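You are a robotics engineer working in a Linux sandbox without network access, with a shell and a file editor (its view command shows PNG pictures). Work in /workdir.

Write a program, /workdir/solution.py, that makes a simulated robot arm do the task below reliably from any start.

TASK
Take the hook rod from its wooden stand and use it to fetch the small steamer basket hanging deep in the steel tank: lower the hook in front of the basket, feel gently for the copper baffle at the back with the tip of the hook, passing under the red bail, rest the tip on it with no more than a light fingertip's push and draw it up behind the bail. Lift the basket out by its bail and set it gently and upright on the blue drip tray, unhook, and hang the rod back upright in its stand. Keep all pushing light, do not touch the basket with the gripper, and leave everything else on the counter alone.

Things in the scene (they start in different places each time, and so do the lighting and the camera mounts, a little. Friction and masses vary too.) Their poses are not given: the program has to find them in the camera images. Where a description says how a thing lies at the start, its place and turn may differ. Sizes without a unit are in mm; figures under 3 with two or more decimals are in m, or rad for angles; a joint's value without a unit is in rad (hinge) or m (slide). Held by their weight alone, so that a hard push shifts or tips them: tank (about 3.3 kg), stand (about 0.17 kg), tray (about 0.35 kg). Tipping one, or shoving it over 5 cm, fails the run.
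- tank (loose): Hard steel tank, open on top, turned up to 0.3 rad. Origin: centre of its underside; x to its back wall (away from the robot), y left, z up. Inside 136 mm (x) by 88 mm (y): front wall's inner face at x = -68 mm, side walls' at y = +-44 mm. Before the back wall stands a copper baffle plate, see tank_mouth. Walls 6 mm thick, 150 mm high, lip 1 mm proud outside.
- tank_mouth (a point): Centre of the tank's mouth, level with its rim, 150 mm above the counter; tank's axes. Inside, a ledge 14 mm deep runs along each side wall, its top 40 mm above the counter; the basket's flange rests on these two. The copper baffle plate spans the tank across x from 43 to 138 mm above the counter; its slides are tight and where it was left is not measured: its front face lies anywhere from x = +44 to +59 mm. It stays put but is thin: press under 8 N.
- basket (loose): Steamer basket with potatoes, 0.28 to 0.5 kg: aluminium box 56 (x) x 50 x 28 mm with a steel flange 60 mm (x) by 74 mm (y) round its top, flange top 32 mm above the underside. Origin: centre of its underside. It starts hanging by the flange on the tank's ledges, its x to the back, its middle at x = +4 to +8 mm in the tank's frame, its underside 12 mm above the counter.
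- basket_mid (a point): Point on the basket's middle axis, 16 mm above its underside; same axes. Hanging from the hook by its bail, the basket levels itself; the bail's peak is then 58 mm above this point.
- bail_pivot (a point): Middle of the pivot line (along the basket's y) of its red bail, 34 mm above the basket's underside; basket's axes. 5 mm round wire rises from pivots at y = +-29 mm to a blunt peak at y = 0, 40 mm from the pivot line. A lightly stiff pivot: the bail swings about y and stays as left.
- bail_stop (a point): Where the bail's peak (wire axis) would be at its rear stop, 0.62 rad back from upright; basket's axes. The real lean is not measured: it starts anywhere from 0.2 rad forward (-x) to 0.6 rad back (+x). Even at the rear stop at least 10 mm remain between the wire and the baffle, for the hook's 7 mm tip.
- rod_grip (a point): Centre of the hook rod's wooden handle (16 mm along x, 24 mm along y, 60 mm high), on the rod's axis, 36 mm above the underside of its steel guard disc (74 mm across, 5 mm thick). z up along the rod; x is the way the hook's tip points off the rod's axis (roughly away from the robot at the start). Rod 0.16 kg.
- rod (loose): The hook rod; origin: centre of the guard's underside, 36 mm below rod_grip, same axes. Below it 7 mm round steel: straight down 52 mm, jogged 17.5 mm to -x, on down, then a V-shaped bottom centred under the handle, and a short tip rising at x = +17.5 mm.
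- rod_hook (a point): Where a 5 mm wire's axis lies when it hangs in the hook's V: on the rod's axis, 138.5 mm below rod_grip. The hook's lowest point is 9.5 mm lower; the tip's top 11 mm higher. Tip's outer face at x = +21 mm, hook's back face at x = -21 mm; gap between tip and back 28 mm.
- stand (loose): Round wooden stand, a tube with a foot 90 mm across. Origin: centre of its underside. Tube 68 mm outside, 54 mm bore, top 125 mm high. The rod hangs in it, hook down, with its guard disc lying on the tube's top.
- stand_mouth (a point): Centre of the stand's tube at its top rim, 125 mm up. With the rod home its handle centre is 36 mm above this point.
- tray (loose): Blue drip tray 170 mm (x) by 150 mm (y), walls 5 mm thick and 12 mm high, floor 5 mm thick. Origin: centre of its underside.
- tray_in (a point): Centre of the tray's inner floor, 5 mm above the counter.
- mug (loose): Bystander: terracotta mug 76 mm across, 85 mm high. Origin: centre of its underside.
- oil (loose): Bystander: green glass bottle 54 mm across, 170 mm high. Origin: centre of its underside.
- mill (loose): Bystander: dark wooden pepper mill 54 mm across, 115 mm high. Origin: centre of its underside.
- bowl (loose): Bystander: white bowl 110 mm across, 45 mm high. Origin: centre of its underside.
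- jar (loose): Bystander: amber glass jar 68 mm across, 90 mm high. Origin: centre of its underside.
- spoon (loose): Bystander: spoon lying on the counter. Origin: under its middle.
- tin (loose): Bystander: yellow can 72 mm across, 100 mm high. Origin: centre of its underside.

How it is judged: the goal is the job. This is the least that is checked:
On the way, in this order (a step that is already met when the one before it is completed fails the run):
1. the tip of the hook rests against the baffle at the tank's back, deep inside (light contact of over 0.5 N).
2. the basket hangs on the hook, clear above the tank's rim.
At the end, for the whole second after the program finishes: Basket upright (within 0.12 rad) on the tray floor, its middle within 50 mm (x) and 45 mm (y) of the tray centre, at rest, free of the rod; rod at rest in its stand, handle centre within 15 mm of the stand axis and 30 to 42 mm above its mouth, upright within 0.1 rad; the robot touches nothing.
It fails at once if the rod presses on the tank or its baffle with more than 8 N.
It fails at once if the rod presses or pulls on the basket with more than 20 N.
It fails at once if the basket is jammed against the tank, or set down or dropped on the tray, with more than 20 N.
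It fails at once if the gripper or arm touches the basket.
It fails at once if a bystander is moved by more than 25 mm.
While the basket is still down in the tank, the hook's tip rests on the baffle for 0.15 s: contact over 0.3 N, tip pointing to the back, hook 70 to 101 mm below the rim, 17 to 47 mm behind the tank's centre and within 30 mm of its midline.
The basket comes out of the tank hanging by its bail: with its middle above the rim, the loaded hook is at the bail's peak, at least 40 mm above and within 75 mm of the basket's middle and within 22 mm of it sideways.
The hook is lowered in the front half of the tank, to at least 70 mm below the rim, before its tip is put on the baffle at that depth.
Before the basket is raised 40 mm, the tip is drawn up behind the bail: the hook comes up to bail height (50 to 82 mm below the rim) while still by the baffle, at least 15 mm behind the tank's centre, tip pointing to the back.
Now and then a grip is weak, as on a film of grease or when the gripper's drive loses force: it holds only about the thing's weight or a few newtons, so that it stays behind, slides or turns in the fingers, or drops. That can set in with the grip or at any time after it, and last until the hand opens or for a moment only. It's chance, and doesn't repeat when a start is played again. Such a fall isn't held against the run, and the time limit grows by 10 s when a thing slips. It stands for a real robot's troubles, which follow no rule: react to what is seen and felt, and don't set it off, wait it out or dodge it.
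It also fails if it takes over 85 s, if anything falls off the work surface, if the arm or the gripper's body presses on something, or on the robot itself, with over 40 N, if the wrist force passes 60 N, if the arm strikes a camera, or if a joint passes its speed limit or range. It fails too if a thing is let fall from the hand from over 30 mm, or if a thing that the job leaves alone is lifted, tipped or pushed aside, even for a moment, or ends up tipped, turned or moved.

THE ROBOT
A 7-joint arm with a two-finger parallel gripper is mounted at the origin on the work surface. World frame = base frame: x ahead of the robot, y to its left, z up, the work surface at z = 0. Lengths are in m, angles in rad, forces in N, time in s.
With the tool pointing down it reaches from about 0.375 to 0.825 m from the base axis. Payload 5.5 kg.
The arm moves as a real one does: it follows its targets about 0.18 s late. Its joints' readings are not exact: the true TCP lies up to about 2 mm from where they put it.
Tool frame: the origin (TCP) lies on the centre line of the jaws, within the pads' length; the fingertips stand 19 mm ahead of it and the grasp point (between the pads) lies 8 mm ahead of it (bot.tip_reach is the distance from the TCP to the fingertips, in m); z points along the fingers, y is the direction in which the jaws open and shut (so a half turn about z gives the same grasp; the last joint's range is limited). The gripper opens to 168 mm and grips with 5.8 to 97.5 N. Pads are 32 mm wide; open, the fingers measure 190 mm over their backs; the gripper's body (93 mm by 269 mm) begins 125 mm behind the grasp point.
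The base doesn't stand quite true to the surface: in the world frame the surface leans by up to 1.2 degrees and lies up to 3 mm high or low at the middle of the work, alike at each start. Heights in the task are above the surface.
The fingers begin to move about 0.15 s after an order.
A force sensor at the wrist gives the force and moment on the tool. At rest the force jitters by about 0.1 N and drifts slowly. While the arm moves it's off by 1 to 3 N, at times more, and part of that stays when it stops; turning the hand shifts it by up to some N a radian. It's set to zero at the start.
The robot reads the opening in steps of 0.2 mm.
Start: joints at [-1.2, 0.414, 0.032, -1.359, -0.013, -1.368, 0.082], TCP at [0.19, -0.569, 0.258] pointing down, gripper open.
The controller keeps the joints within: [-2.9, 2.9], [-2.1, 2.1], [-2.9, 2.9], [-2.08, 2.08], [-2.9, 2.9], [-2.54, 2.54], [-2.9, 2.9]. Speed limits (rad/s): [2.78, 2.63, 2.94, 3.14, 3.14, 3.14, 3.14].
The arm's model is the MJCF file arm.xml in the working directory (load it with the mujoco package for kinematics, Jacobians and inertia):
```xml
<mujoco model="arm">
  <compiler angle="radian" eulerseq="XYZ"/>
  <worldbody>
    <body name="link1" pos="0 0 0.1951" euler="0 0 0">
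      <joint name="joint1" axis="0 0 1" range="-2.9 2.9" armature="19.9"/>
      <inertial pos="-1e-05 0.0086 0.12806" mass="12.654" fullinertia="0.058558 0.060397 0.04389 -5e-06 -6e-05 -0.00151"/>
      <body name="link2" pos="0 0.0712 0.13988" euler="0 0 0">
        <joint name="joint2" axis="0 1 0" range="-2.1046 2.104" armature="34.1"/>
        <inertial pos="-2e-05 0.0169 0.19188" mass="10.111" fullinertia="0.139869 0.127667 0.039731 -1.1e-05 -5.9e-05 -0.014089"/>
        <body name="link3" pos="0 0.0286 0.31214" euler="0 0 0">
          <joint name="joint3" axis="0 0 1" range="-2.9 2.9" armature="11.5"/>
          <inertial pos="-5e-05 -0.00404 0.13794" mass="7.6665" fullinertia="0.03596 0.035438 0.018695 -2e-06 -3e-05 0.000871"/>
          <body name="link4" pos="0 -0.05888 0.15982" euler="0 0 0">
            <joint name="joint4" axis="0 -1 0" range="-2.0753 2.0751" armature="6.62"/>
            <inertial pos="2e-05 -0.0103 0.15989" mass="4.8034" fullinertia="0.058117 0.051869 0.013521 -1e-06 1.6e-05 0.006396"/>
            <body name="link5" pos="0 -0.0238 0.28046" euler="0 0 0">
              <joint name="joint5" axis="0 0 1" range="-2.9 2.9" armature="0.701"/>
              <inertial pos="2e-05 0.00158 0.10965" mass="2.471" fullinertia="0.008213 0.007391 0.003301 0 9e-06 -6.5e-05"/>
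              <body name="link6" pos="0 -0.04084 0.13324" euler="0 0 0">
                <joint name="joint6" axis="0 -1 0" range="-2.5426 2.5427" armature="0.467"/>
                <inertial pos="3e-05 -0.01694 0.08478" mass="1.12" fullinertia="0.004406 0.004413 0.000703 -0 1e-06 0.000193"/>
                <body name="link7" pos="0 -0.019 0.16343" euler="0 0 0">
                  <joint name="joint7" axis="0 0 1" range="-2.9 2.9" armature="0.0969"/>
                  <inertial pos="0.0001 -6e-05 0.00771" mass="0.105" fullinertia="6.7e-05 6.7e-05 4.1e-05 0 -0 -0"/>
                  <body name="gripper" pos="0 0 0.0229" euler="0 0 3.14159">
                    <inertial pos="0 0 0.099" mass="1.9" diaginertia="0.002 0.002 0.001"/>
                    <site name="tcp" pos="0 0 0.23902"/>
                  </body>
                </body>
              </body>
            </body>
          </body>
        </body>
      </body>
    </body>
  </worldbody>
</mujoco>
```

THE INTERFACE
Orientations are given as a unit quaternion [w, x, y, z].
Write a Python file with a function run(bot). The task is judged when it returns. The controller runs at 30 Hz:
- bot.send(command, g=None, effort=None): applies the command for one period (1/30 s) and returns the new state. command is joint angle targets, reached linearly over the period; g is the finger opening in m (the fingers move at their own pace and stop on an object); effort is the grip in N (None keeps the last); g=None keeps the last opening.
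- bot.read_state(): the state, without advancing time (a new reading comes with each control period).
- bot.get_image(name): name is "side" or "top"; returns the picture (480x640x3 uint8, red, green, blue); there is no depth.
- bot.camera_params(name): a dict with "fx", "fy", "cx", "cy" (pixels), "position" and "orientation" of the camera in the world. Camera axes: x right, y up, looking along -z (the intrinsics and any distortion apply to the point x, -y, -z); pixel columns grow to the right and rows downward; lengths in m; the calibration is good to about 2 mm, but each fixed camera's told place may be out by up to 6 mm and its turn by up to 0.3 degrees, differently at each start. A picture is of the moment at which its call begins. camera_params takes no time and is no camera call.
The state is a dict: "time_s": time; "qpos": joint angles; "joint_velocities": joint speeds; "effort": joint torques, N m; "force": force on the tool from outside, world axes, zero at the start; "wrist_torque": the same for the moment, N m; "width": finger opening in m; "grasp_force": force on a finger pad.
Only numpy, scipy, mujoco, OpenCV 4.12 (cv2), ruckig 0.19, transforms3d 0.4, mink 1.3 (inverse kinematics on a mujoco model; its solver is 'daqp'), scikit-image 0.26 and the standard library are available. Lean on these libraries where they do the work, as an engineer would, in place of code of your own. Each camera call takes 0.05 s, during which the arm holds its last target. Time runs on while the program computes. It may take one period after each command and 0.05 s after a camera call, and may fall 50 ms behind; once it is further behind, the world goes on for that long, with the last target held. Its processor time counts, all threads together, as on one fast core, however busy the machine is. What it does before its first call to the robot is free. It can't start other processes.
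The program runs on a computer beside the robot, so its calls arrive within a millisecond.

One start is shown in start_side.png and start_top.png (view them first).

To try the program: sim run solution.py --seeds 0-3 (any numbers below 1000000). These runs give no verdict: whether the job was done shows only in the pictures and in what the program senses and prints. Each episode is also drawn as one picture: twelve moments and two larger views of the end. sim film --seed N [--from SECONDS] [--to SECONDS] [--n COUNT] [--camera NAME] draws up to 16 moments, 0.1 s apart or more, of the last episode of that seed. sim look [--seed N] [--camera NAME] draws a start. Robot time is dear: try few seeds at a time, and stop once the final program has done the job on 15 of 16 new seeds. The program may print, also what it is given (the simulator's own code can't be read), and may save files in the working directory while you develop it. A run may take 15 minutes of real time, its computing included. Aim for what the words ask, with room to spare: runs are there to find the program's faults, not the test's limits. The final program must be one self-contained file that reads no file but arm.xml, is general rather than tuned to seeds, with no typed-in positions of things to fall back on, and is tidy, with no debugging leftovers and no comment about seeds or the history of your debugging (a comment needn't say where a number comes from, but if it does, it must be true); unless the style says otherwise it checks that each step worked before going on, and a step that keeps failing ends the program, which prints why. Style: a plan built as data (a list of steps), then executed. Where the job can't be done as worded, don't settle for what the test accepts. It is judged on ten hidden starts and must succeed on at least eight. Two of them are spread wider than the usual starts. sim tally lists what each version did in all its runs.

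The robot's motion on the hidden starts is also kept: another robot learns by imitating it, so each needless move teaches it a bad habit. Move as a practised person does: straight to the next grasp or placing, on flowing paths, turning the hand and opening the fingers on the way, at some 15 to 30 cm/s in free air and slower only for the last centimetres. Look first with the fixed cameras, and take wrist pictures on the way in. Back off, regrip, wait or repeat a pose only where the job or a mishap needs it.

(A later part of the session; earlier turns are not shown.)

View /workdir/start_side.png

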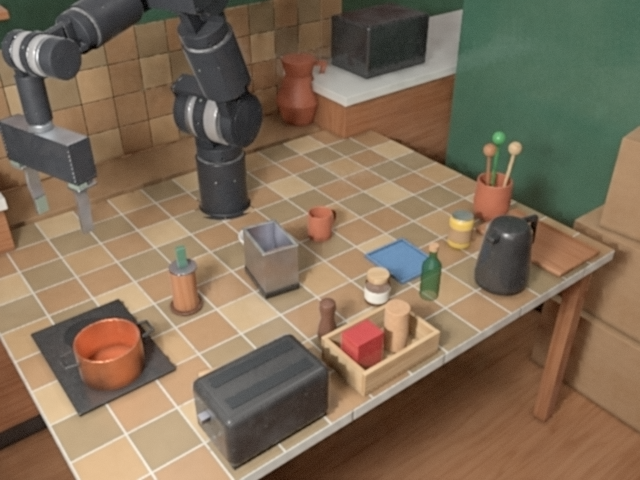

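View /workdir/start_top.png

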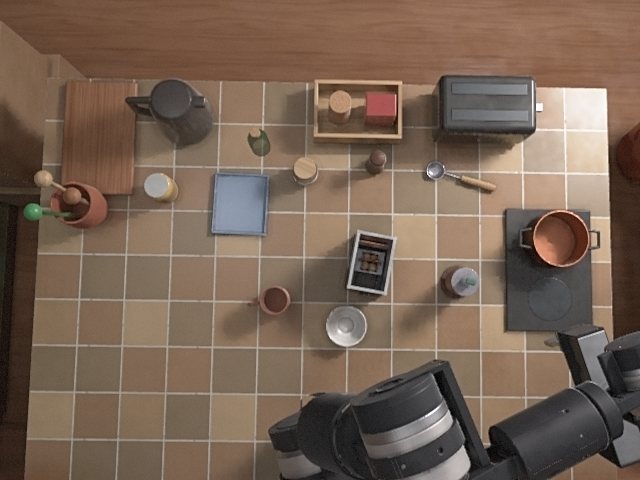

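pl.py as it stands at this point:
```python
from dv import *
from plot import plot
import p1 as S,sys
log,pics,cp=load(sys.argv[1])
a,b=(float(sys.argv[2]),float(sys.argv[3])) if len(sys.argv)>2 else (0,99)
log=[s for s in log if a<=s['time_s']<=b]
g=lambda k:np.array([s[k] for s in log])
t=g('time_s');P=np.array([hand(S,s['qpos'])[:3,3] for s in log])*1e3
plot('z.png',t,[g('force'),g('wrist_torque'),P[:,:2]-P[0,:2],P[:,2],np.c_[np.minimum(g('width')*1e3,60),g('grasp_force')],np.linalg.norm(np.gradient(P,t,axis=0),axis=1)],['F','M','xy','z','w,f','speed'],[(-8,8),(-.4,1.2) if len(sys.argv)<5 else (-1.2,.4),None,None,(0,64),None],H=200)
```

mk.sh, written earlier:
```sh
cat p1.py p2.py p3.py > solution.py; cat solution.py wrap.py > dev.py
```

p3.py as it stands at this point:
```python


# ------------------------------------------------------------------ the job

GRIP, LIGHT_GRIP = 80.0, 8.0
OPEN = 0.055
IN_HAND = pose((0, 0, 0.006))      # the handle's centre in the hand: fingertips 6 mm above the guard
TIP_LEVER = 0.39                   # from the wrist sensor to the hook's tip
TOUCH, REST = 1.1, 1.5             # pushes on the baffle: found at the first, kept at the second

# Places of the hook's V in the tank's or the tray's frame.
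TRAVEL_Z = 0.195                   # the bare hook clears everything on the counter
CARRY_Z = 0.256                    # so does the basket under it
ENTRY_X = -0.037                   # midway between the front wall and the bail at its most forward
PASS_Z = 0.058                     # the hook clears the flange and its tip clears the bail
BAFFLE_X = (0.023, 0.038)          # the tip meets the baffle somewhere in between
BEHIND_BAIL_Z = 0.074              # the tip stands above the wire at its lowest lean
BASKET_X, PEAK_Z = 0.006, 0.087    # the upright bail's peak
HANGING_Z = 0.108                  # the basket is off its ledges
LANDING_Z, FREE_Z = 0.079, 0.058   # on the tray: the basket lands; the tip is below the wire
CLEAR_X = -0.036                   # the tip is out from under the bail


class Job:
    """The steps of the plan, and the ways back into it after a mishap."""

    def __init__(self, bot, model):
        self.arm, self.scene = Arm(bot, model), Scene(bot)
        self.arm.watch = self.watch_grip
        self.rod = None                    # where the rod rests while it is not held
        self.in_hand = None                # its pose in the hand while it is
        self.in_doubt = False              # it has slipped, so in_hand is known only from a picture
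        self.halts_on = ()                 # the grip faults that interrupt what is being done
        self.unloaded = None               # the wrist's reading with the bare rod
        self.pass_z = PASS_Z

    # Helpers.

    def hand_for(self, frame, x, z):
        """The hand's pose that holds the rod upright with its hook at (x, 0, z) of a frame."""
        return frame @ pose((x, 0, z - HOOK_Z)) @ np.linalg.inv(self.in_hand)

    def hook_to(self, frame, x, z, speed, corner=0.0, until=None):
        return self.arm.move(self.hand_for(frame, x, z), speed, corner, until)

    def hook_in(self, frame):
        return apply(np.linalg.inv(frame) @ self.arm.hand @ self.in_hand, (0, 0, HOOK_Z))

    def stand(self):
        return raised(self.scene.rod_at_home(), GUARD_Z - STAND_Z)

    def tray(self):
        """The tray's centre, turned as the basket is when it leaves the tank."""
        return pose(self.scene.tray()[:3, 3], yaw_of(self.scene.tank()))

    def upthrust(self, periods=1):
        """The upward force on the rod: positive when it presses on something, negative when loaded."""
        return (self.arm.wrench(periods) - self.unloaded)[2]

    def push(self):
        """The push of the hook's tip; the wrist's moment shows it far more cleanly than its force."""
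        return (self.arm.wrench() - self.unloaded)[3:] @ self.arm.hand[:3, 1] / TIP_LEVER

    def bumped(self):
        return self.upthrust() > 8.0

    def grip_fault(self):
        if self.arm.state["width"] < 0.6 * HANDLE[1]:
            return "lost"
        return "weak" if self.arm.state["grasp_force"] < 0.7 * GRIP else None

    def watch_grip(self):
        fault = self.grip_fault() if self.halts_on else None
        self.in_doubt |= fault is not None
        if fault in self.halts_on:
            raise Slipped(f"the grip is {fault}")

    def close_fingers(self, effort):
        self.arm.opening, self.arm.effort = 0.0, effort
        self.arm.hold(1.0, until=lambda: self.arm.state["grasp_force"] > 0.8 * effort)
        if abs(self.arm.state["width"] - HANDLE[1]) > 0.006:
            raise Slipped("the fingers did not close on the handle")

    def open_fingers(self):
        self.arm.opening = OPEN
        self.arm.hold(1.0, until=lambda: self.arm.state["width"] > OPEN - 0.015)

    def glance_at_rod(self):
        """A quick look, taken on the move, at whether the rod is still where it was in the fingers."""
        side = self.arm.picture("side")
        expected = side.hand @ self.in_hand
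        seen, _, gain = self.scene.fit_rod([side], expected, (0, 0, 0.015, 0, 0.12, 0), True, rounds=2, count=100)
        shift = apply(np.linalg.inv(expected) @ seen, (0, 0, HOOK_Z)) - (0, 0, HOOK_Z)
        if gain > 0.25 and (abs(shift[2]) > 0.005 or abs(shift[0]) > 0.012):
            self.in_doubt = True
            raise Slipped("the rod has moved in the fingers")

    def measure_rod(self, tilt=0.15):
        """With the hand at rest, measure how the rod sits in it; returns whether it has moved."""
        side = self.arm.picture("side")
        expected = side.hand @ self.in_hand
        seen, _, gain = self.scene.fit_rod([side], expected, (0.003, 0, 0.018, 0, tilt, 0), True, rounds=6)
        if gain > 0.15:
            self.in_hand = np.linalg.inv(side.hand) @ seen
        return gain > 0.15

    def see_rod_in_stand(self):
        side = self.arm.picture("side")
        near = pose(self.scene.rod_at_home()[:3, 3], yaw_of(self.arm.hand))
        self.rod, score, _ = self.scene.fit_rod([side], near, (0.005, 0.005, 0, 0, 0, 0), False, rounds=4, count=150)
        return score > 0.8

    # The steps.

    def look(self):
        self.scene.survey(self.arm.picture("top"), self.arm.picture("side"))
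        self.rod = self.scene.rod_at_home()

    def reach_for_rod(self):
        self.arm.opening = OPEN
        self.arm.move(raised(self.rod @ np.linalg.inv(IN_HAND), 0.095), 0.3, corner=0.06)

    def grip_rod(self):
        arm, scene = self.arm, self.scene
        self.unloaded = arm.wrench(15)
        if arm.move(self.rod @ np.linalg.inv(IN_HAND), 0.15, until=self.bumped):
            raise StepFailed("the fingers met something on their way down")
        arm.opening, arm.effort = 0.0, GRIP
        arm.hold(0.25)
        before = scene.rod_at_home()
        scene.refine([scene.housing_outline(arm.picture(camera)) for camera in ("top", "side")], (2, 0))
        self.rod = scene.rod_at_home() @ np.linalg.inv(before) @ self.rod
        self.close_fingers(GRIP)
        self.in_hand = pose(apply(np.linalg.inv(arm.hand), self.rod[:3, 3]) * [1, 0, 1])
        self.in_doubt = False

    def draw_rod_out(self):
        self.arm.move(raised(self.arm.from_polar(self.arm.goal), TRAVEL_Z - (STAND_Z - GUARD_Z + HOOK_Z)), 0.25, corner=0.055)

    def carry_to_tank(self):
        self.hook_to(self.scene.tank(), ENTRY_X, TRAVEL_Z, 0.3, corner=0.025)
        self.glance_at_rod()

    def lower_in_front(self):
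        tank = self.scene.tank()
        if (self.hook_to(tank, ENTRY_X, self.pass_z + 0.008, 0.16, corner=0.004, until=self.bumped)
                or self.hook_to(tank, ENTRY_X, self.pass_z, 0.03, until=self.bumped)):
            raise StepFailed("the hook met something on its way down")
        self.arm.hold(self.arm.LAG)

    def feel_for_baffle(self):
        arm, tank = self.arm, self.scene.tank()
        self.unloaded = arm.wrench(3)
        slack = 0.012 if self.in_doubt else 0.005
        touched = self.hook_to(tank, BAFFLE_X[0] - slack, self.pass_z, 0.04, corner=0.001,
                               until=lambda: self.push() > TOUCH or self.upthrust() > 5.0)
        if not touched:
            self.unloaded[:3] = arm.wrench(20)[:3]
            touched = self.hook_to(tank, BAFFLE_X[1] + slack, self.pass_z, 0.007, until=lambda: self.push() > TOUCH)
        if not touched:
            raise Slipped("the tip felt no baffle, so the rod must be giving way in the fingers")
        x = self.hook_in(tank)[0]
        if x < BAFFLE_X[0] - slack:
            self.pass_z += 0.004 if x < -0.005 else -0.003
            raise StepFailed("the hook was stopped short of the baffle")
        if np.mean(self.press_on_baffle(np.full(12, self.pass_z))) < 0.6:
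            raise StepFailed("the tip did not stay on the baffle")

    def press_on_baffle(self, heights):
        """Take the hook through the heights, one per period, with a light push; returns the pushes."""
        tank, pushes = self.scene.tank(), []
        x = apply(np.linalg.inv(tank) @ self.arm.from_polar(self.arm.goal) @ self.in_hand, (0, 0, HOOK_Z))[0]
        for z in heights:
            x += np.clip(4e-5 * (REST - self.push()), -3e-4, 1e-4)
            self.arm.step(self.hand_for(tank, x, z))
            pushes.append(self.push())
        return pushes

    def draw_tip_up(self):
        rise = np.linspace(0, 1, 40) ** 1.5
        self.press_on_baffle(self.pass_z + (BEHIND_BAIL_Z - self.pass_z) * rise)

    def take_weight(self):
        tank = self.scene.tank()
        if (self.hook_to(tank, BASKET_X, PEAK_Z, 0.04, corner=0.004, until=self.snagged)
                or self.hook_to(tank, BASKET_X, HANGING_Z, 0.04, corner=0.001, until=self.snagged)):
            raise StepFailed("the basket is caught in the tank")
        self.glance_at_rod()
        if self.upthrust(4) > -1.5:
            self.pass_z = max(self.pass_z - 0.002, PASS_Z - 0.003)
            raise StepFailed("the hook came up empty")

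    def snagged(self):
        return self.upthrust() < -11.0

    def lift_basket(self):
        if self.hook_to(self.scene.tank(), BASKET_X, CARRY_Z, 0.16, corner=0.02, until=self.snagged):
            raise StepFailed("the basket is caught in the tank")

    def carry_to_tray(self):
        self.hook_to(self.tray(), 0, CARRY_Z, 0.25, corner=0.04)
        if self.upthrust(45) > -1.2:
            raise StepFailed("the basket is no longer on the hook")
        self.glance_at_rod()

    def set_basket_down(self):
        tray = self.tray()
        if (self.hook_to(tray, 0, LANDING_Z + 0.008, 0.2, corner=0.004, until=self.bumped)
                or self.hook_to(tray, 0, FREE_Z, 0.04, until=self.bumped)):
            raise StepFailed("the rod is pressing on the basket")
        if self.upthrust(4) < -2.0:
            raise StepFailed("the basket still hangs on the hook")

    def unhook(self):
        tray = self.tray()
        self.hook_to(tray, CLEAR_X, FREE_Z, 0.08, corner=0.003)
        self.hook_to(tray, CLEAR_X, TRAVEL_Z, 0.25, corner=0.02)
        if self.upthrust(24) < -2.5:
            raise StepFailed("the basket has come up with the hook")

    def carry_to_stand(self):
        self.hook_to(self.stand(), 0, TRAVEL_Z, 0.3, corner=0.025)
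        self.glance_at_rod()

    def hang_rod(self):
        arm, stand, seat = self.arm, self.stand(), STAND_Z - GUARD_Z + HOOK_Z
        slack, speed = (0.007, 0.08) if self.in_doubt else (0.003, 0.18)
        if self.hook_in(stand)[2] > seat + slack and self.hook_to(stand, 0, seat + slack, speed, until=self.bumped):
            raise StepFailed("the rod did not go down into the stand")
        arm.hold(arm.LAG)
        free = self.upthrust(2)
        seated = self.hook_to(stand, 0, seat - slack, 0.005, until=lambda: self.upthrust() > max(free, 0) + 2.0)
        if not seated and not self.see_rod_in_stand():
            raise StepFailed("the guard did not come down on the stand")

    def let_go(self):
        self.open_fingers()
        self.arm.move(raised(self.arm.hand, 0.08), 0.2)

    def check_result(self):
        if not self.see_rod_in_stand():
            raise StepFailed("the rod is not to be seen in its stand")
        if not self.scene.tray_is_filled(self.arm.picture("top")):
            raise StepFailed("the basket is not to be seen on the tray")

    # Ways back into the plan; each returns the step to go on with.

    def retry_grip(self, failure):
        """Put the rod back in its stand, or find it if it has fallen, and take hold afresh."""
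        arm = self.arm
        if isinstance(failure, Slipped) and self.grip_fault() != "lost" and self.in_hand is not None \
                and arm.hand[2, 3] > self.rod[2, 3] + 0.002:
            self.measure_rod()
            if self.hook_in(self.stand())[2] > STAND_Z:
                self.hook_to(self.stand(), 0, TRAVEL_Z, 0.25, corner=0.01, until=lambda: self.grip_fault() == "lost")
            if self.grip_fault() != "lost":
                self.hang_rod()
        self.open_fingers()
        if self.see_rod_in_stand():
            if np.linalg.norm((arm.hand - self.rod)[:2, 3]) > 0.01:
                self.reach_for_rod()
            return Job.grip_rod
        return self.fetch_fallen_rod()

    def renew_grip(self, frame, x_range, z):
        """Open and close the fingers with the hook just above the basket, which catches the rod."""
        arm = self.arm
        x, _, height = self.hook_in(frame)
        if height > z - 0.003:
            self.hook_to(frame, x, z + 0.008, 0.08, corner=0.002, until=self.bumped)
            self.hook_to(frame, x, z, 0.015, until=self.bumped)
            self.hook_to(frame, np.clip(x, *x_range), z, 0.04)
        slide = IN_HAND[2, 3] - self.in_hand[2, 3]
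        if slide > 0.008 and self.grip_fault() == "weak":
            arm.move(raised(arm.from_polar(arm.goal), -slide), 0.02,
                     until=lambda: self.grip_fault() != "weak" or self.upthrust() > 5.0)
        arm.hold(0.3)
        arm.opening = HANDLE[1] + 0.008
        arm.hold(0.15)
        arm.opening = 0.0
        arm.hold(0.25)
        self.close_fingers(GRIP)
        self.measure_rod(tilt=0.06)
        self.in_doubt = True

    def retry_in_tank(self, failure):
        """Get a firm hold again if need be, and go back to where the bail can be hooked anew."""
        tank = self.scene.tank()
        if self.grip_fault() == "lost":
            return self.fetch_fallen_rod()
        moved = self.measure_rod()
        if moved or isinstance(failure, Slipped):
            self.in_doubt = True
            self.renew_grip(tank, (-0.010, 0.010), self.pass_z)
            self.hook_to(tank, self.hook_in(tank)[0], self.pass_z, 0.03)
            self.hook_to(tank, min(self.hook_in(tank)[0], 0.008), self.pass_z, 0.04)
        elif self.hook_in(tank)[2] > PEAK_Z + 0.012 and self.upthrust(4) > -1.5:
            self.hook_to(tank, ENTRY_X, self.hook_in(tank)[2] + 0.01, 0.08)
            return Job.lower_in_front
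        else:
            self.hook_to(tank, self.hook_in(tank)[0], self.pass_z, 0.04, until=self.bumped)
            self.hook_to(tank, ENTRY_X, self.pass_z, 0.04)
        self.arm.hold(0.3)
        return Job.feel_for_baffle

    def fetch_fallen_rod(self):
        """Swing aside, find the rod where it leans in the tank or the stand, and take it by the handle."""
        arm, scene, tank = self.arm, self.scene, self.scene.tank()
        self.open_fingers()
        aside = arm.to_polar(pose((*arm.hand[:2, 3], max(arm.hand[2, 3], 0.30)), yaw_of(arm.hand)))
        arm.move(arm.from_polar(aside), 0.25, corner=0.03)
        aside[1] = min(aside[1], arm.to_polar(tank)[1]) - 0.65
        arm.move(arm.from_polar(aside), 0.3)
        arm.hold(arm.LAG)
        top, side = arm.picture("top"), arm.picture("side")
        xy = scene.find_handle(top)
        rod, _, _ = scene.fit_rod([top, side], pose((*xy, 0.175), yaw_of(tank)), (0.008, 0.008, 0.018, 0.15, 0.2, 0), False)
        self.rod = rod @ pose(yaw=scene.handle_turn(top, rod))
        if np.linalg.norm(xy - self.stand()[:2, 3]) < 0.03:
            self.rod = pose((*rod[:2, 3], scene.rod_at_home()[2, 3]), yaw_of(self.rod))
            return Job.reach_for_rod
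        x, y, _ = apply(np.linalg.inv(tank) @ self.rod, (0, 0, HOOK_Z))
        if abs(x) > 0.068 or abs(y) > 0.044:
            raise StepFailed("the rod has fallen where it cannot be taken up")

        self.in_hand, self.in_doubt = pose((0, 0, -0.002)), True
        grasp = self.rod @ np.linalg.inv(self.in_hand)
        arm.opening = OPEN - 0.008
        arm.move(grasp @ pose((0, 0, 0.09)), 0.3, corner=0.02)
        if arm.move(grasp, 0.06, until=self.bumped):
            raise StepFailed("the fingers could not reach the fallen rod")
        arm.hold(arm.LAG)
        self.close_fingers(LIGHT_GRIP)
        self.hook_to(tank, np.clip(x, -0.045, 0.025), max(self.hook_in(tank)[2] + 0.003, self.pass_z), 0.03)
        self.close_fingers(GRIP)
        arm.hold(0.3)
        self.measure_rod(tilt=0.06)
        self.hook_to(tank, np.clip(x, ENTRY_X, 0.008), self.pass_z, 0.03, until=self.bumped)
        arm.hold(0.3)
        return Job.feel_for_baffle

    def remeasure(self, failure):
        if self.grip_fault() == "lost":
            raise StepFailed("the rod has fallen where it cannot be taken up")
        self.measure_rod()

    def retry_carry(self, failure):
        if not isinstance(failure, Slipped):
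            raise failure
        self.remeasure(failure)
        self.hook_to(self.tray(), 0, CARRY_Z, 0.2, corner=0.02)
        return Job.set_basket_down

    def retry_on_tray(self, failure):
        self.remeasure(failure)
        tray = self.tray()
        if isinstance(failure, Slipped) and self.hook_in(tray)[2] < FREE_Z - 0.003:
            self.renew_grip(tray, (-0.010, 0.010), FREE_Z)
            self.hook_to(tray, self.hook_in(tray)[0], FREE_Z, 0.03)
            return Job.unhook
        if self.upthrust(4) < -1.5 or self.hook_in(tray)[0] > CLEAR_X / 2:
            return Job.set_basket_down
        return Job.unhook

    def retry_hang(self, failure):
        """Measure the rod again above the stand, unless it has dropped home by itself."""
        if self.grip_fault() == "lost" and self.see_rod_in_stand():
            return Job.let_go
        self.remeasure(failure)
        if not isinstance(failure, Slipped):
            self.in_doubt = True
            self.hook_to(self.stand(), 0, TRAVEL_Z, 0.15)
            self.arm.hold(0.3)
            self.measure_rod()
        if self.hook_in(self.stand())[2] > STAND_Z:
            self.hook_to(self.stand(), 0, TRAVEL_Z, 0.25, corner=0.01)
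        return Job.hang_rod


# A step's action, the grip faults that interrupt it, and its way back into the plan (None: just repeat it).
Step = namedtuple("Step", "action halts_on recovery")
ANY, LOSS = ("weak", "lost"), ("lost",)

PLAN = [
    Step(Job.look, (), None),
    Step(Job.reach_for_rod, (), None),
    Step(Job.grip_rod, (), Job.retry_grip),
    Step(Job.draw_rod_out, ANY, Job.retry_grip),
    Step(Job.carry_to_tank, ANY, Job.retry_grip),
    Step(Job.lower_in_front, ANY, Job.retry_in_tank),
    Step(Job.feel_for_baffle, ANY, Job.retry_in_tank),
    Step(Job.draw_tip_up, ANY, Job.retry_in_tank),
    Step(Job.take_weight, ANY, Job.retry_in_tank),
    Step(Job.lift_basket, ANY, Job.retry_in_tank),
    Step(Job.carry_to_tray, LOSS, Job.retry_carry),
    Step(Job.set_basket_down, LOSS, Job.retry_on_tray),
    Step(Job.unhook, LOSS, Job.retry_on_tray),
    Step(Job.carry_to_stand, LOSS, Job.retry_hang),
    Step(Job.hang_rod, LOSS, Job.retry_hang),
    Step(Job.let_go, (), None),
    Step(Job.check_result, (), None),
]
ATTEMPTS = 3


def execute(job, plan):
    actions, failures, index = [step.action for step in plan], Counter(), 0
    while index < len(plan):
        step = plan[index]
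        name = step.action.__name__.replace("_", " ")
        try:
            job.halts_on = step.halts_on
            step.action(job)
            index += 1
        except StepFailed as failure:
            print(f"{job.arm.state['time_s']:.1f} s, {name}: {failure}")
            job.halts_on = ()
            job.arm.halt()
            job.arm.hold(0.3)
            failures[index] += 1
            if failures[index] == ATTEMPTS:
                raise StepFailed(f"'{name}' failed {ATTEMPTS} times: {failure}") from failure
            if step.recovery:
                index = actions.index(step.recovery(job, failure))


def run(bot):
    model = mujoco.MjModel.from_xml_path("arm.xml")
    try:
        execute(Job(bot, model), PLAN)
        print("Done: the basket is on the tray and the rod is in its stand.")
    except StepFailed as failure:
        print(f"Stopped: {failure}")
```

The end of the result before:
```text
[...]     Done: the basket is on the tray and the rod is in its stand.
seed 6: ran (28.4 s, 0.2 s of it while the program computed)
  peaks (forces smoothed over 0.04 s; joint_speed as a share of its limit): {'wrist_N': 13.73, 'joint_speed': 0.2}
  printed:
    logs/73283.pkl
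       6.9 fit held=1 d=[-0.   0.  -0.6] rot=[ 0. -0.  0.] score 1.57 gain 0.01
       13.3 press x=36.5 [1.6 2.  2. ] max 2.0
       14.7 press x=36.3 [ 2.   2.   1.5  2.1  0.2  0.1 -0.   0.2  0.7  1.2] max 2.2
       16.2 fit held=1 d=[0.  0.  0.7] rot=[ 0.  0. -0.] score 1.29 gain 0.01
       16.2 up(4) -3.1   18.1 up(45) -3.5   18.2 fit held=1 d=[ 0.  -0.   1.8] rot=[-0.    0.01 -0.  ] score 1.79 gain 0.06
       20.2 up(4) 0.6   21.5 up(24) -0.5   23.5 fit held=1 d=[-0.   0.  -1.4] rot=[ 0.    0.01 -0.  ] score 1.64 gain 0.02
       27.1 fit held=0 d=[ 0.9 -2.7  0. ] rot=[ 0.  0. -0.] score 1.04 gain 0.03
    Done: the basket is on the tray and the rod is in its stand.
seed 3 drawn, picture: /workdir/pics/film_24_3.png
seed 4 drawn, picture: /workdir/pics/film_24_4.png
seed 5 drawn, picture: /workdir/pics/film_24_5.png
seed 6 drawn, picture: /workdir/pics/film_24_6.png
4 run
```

```bash
cd /workdir; python pl.py logs/73283.pkl
```

View /workdir/z.png

View /workdir/pics/film_24_6.png

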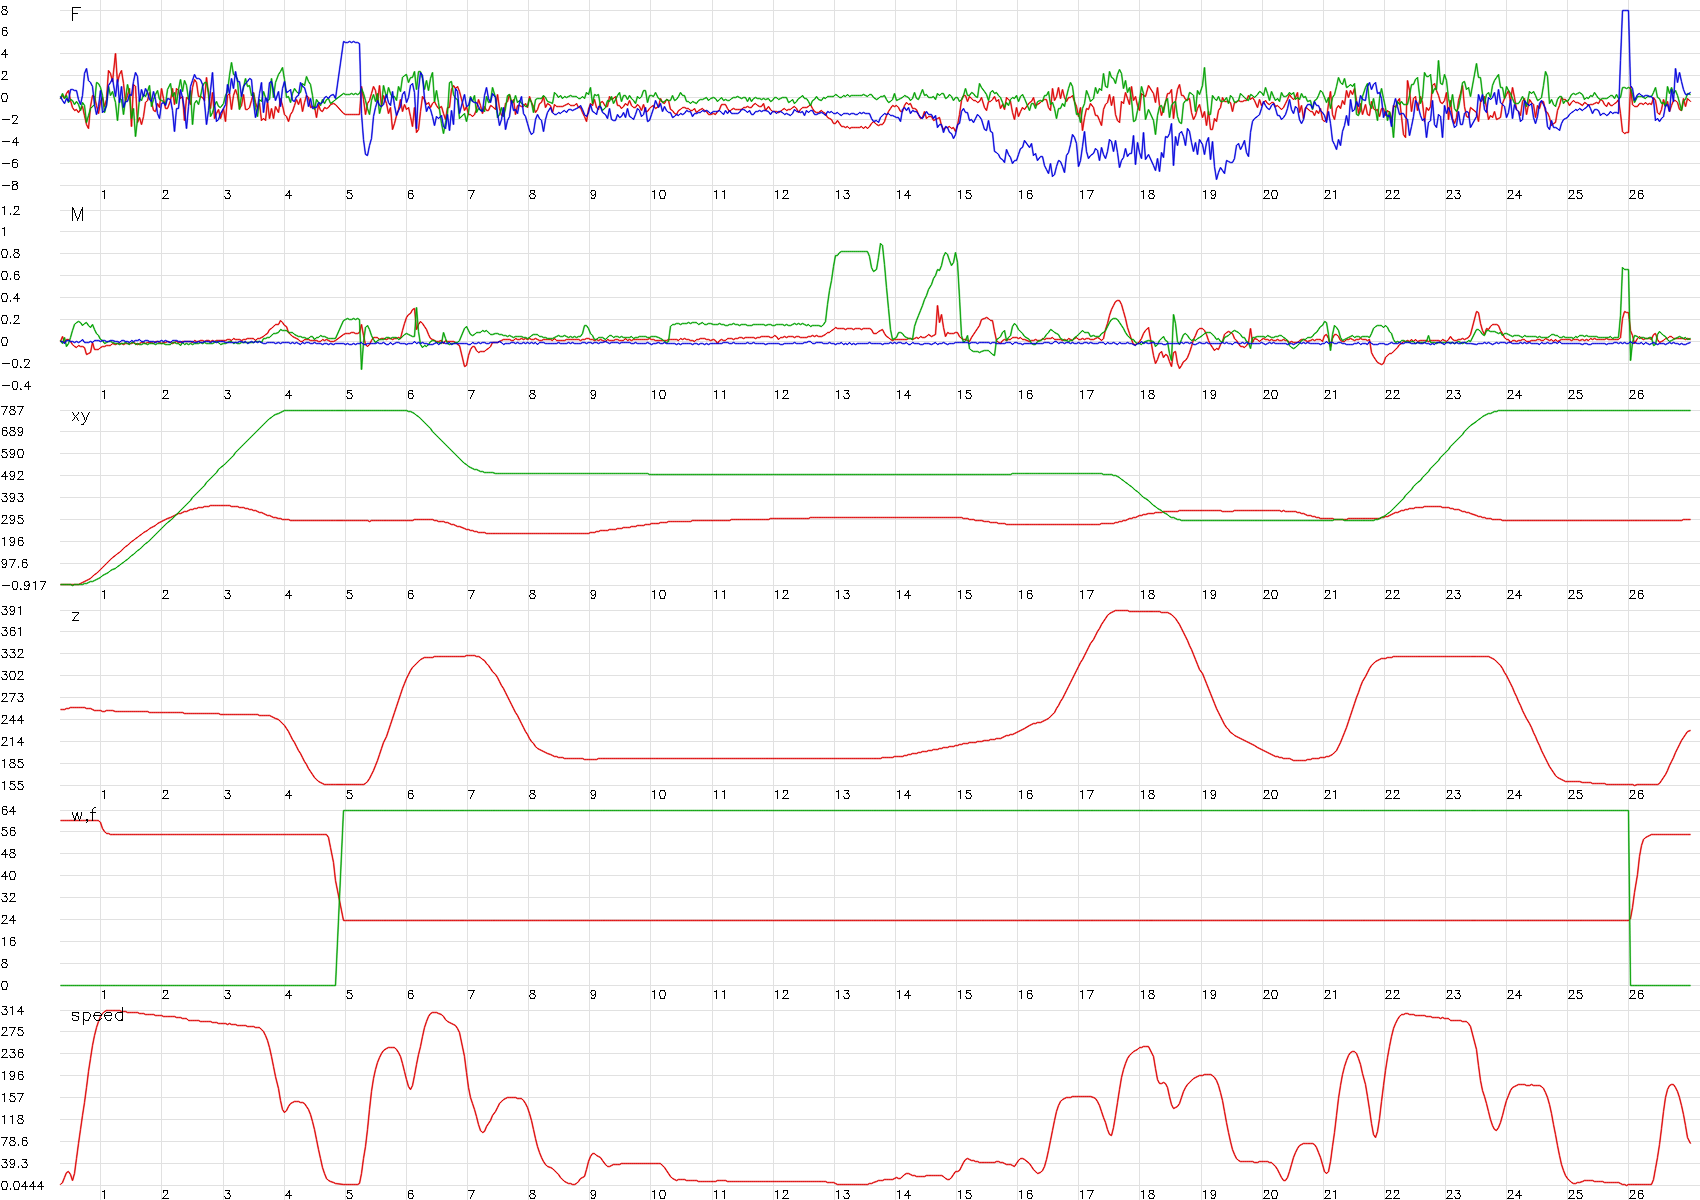

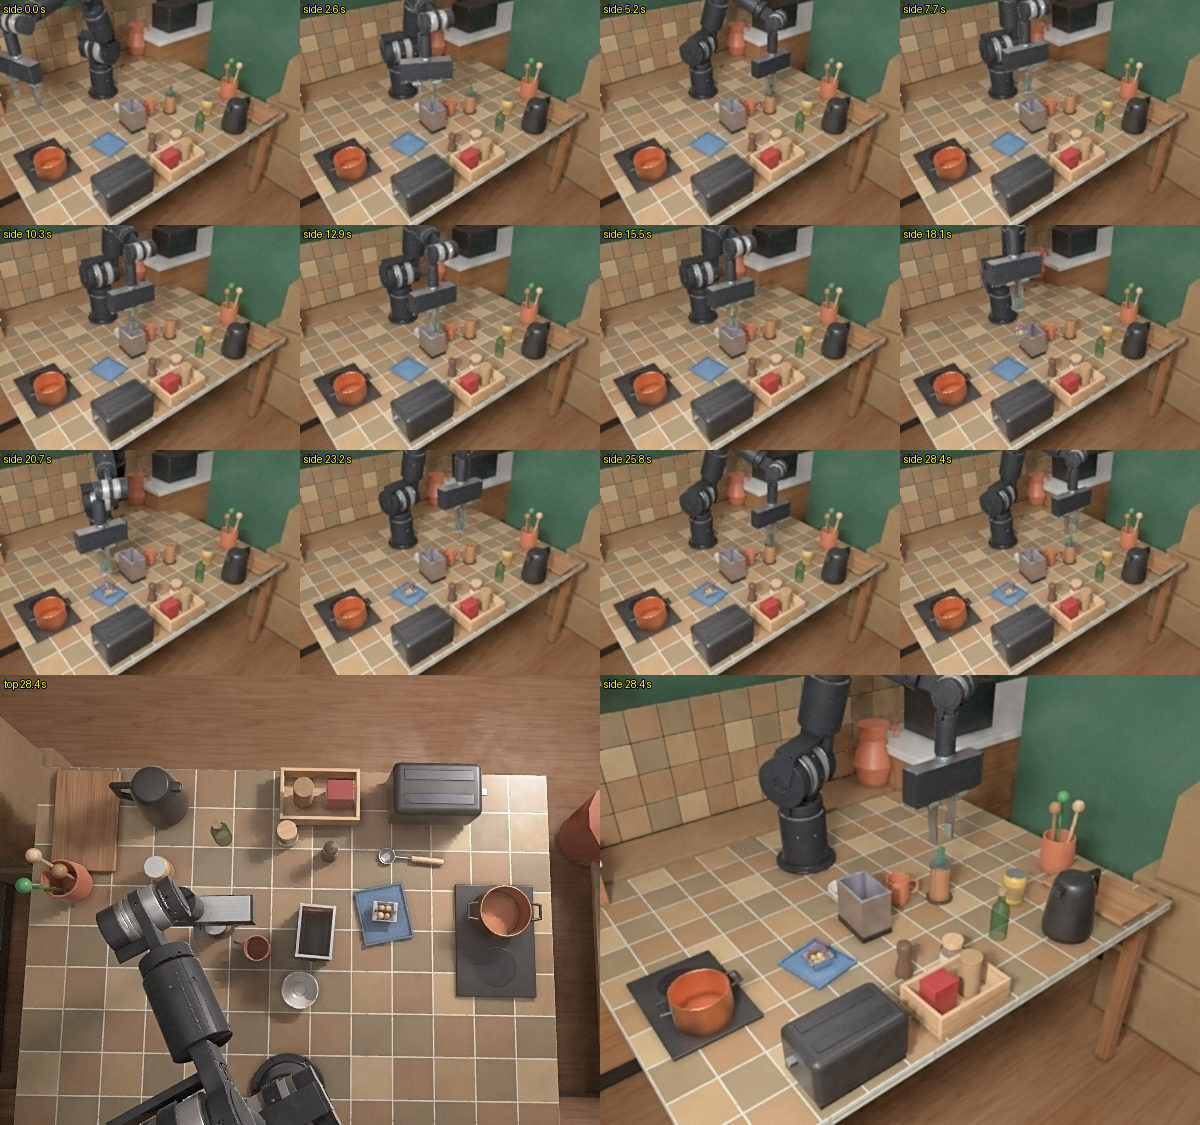

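```bash
cd /workdir; python - <<'E'
s=open('p3.py').read()
s=s.replace("TOUCH, REST = 1.1, 1.5             # pushes on the baffle: found at the first, kept at the second","TOUCH = 1.1                        # the push at which the baffle counts as found\nREST = (1.5, 2.3)                  # the push is then kept between these")
s=s.replace("            x += np.clip(4e-5 * (REST - self.push()), -3e-4, 1e-4)\n","            x += max(6e-5 * (np.clip(self.push(), *REST) - self.push()), -3e-4)\n")
s=s.replace("rise = np.linspace(0, 1, 40) ** 1.5","rise = np.linspace(0, 1, 45) ** 2")
s=s.replace("HANGING_Z, 0.04, corner=0.001","HANGING_Z, 0.05, corner=0.003").replace("HANGING_Z = 0.108 ","HANGING_Z = 0.114 ")
open('p3.py','w').write(s)
E
sh mk.sh; sim run dev.py --seeds 7-14 | grep -v drawn
```

```text
seed 7: ran (28.32 s, 0.18 s of it while the program computed)
  peaks (forces smoothed over 0.04 s; joint_speed as a share of its limit): {'wrist_N': 10.61, 'joint_speed': 0.2}
  printed:
    logs/64588.pkl
       5.8 fit held=1 d=[0.  0.  2.5] rot=[-0.    0.05  0.  ] score 1.73 gain 0.20
       12.4 press x=37.9 [1.6 2.  2. ] max 2.0
       13.9 press x=38.1 [2.  2.  1.5 1.  1.7 1.  0.  0.  1.2 1.8 2.2 2.6] max 2.6
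       15.4 fit held=1 d=[ 0.  -0.   3.7] rot=[-0.    0.06  0.  ] score 1.23 gain 0.23
       15.4 up(4) -2.9   17.3 up(45) -2.8   17.3 fit held=1 d=[0.  0.  2.5] rot=[ 0.    0.05 -0.  ] score 1.61 gain 0.22
       19.4 up(4) -0.2   20.7 up(24) -0.6   23.4 fit held=1 d=[-0.   0.   3.8] rot=[ 0.   -0.01 -0.  ] score 1.78 gain 0.04
       27.0 fit held=0 d=[-0.9  3.   0. ] rot=[ 0.  0. -0.] score 1.11 gain 0.04
    Done: the basket is on the tray and the rod is in its stand.
seed 8: ran (38.38 s, 0.35 s of it while the program computed)
  peaks (forces smoothed over 0.04 s; joint_speed as a share of its limit): {'wrist_N': 10.79, 'joint_speed': 0.19}
  printed:
    logs/13603.pkl
    7.0 s, carry to tank: the grip is weak
       7.5 fit held=1 d=[-4.8  0.  -5.4] rot=[-0.   -0.03  0.  ] score 1.18 gain 0.18
       12.7 fit held=0 d=[ 1.5 -0.2  0. ] rot=[ 0.  0. -0.] score 0.80 gain 0.02
       15.3 fit held=1 d=[-0.   0.   2.2] rot=[-0.   -0.02  0.  ] score 1.02 gain 0.05
       21.6 press x=35.5 [1.6 1.9 1.9] max 1.9
       23.1 press x=35.8 [ 1.9  1.9  1.5  1.1  1.9  0.9  0.  -0.   1.1  1.7  2.2  2.5] max 2.5
       24.6 fit held=1 d=[ 0.  -0.  -0.8] rot=[ 0.   -0.01 -0.  ] score 1.10 gain 0.02
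       24.6 up(4) -3.7   27.4 up(45) -3.3   27.4 fit held=1 d=[ 0.   0.  -1.2] rot=[ 0.  0. -0.] score 1.78 gain 0.01
       29.5 up(4) -0.5   30.8 up(24) -0.9   33.5 fit held=1 d=[ 0.   0.  -1.1] rot=[-0.  0. -0.] score 1.11 gain 0.01
       37.0 fit held=0 d=[-0.3 -1.3  0. ] rot=[0. 0. 0.] score 1.14 gain 0.01
    Done: the basket is on the tray and the rod is in its stand.
seed 9: ran (30.84 s, 0.19 s of it while the program computed)
  peaks (forces smoothed over 0.04 s; joint_speed as a share of its limit): {'wrist_N': 8.96, 'joint_speed': 0.19}
  printed:
    logs/62665.pkl
    5.8 s, draw rod out: the grip is weak
       6.4 fit held=0 d=[-0.3  0.7  0. ] rot=[0. 0. 0.] score 0.84 gain 0.01
       9.3 fit held=1 d=[0.  0.  2.8] rot=[ 0.   -0.03  0.  ] score 1.52 gain 0.20
       14.3 press x=26.4 [1.7 2.1 2.1] max 2.2
       15.8 press x=26.8 [2.1 1.4 0.1 0.4 0.9 1.  1.4 2.2 2.6 2.8 2.9 3. ] max 3.0
       17.0 fit held=1 d=[ 0.  -0.   2.4] rot=[-0. -0. -0.] score 1.31 gain 0.03
       17.0 up(4) -5.3   19.6 up(45) -3.8   19.7 fit held=1 d=[0.  0.  2.9] rot=[-0.   -0.05 -0.  ] score 1.56 gain 0.18
       21.7 up(4) -0.5   23.0 up(24) -1.0   25.9 fit held=1 d=[-0.   0.  -1.8] rot=[-0.    0.01  0.  ] score 1.58 gain 0.02
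       29.5 fit held=0 d=[-0.8  2.5  0. ] rot=[0. 0. 0.] score 1.08 gain 0.02
    Done: the basket is on the tray and the rod is in its stand.
seed 10: ran (26.28 s, 0.18 s of it while the program computed)
  peaks (forces smoothed over 0.04 s; joint_speed as a share of its limit): {'wrist_N': 10.99, 'joint_speed': 0.27}
  printed:
    logs/78452.pkl
       5.0 fit held=1 d=[-0.   0.   0.3] rot=[-0.    0.01 -0.  ] score 1.40 gain 0.03
       10.0 press x=26.6 [1.7 2.1 2.1] max 2.1
       11.5 press x=26.8 [2.1 2.  0.8 0.7 1.3 1.3 0.  1.2 1.9 2.3 2.6 2.8] max 2.8
       12.7 fit held=1 d=[-0.   0.   2.1] rot=[ 0.   -0.02  0.  ] score 1.02 gain 0.06
       12.7 up(4) -5.1   15.4 up(45) -4.9   15.5 fit held=1 d=[-0.   0.   1.8] rot=[-0.    0.04  0.  ] score 1.63 gain 0.07
       17.5 up(4) 0.1   18.8 up(24) -1.6   21.4 fit held=1 d=[0.  0.  0.1] rot=[-0.    0.01  0.  ] score 1.34 gain 0.03
       24.9 fit held=0 d=[-0.6 -0.7  0. ] rot=[0. 0. 0.] score 1.14 gain 0.01
    Done: the basket is on the tray and the rod is in its stand.
seed 11: ran (30.24 s, 0.17 s of it while the program computed)
  peaks (forces smoothed over 0.04 s; joint_speed as a share of its limit): {'wrist_N': 13.86, 'joint_speed': 0.2}
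  printed:
    logs/27413.pkl
       7.2 fit held=1 d=[0.  0.  0.8] rot=[ 0.   -0.03  0.  ] score 1.60 gain 0.08
       13.6 press x=36.6 [1.5 1.9 1.9] max 1.9
       15.1 press x=36.8 [ 1.9  1.9  1.8  1.1  1.6  0.9  0.  -0.   1.   1.7  2.2  2.4] max 2.5
       16.5 fit held=1 d=[0.  0.  1.6] rot=[-0.    0.04 -0.  ] score 1.11 gain 0.04
       16.5 up(4) -4.0   19.3 up(45) -3.5   19.4 fit held=1 d=[0.  0.  2.6] rot=[ 0.   -0.13  0.  ] score 1.39 gain 0.16
       21.4 up(4) -0.4   22.7 up(24) -1.3   25.3 fit held=1 d=[ 0.  -0.  -0.1] rot=[-0.   -0.01  0.  ] score 1.30 gain 0.01
       28.9 fit held=0 d=[ 1.1 -1.5  0. ] rot=[ 0.  0. -0.] score 1.21 gain 0.02
    Done: the basket is on the tray and the rod is in its stand.
seed 12: ran (24.97 s, 0.2 s of it while the program computed)
  peaks (forces smoothed over 0.04 s; joint_speed as a share of its limit): {'wrist_N': 9.09, 'joint_speed': 0.25}
  printed:
    logs/99312.pkl
       5.3 fit held=1 d=[ 0.  -0.  -2.2] rot=[-0.    0.01 -0.  ] score 1.69 gain 0.06
       10.1 press x=24.6 [1.7 2.1 2.1] max 2.2
       11.6 press x=24.8 [2.1 1.8 0.4 0.7 1.3 1.3 0.4 1.5 2.1 2.4 2.6 2.8] max 2.8
       12.7 fit held=1 d=[ 0.  -0.   7.6] rot=[ 0.   -0.03 -0.  ] score 1.56 gain 0.08
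       12.7 up(4) -4.2   14.8 up(45) -3.9   14.8 fit held=1 d=[0. 0. 2.] rot=[ 0.    0.03 -0.  ] score 1.84 gain 0.04
       16.9 up(4) 0.4   18.1 up(24) -0.3   20.0 fit held=1 d=[0.  0.  1.1] rot=[-0.   -0.02  0.  ] score 1.73 gain 0.03
       23.6 fit held=0 d=[-3.   1.8  0. ] rot=[0. 0. 0.] score 1.12 gain 0.04
    Done: the basket is on the tray and the rod is in its stand.
seed 13: ran (27.16 s, 0.19 s of it while the program computed)
  peaks (forces smoothed over 0.04 s; joint_speed as a share of its limit): {'wrist_N': 9.79, 'joint_speed': 0.18}
  printed:
    logs/55104.pkl
       5.9 fit held=1 d=[ 0.   0.  -1.2] rot=[ 0.    0.02 -0.  ] score 1.78 gain 0.00
       11.0 press x=27.2 [1.8 2.2 2. ] max 2.2
       12.5 press x=27.4 [ 2.   2.   1.8  1.2  1.8  1.9 -0.  -0.   1.1  1.8  2.2  2.5] max 2.5
       13.8 fit held=1 d=[0.  0.  0.5] rot=[ 0.   -0.05 -0.  ] score 1.62 gain 0.06
       13.8 up(4) -4.8   15.9 up(45) -3.5   15.9 fit held=1 d=[-0.   0.   1.7] rot=[-0.   -0.02 -0.  ] score 1.79 gain 0.03
       18.0 up(4) -0.0   19.3 up(24) -0.6   22.2 fit held=1 d=[0.  0.  7.4] rot=[ 0.   -0.12  0.  ] score 1.87 gain 0.08
       25.8 fit held=0 d=[1.3 0.8 0. ] rot=[0. 0. 0.] score 1.27 gain 0.02
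    Done: the basket is on the tray and the rod is in its stand.
seed 14: ran (26.44 s, 0.17 s of it while the program computed)
  peaks (forces smoothed over 0.04 s; joint_speed as a share of its limit): {'wrist_N': 10.56, 'joint_speed': 0.22}
  printed:
    logs/08099.pkl
       6.7 fit held=1 d=[0.  0.  1.9] rot=[ 0.   -0.01 -0.  ] score 1.66 gain 0.06
       11.5 press x=24.6 [1.7 2.1 2.1] max 2.1
       13.0 press x=24.9 [2.1 1.7 0.3 0.6 1.1 1.1 0.7 1.8 2.2 2.6 2.8 2.9] max 2.9
       14.1 fit held=1 d=[0.  0.  2.9] rot=[-0.   -0.01 -0.  ] score 1.56 gain 0.09
       14.1 up(4) -4.1   16.3 up(45) -3.1   16.4 fit held=1 d=[0.  0.  3.9] rot=[-0.   -0.03 -0.  ] score 1.64 gain 0.09
       18.4 up(4) -0.3   19.7 up(24) -0.5   21.5 fit held=1 d=[ 0.  -0.   2.1] rot=[0.   0.01 0.  ] score 1.88 gain 0.08
       25.1 fit held=0 d=[-0.6  2.1  0. ] rot=[ 0.  0. -0.] score 1.14 gain 0.02
    Done: the basket is on the tray and the rod is in its stand.
8 run
```

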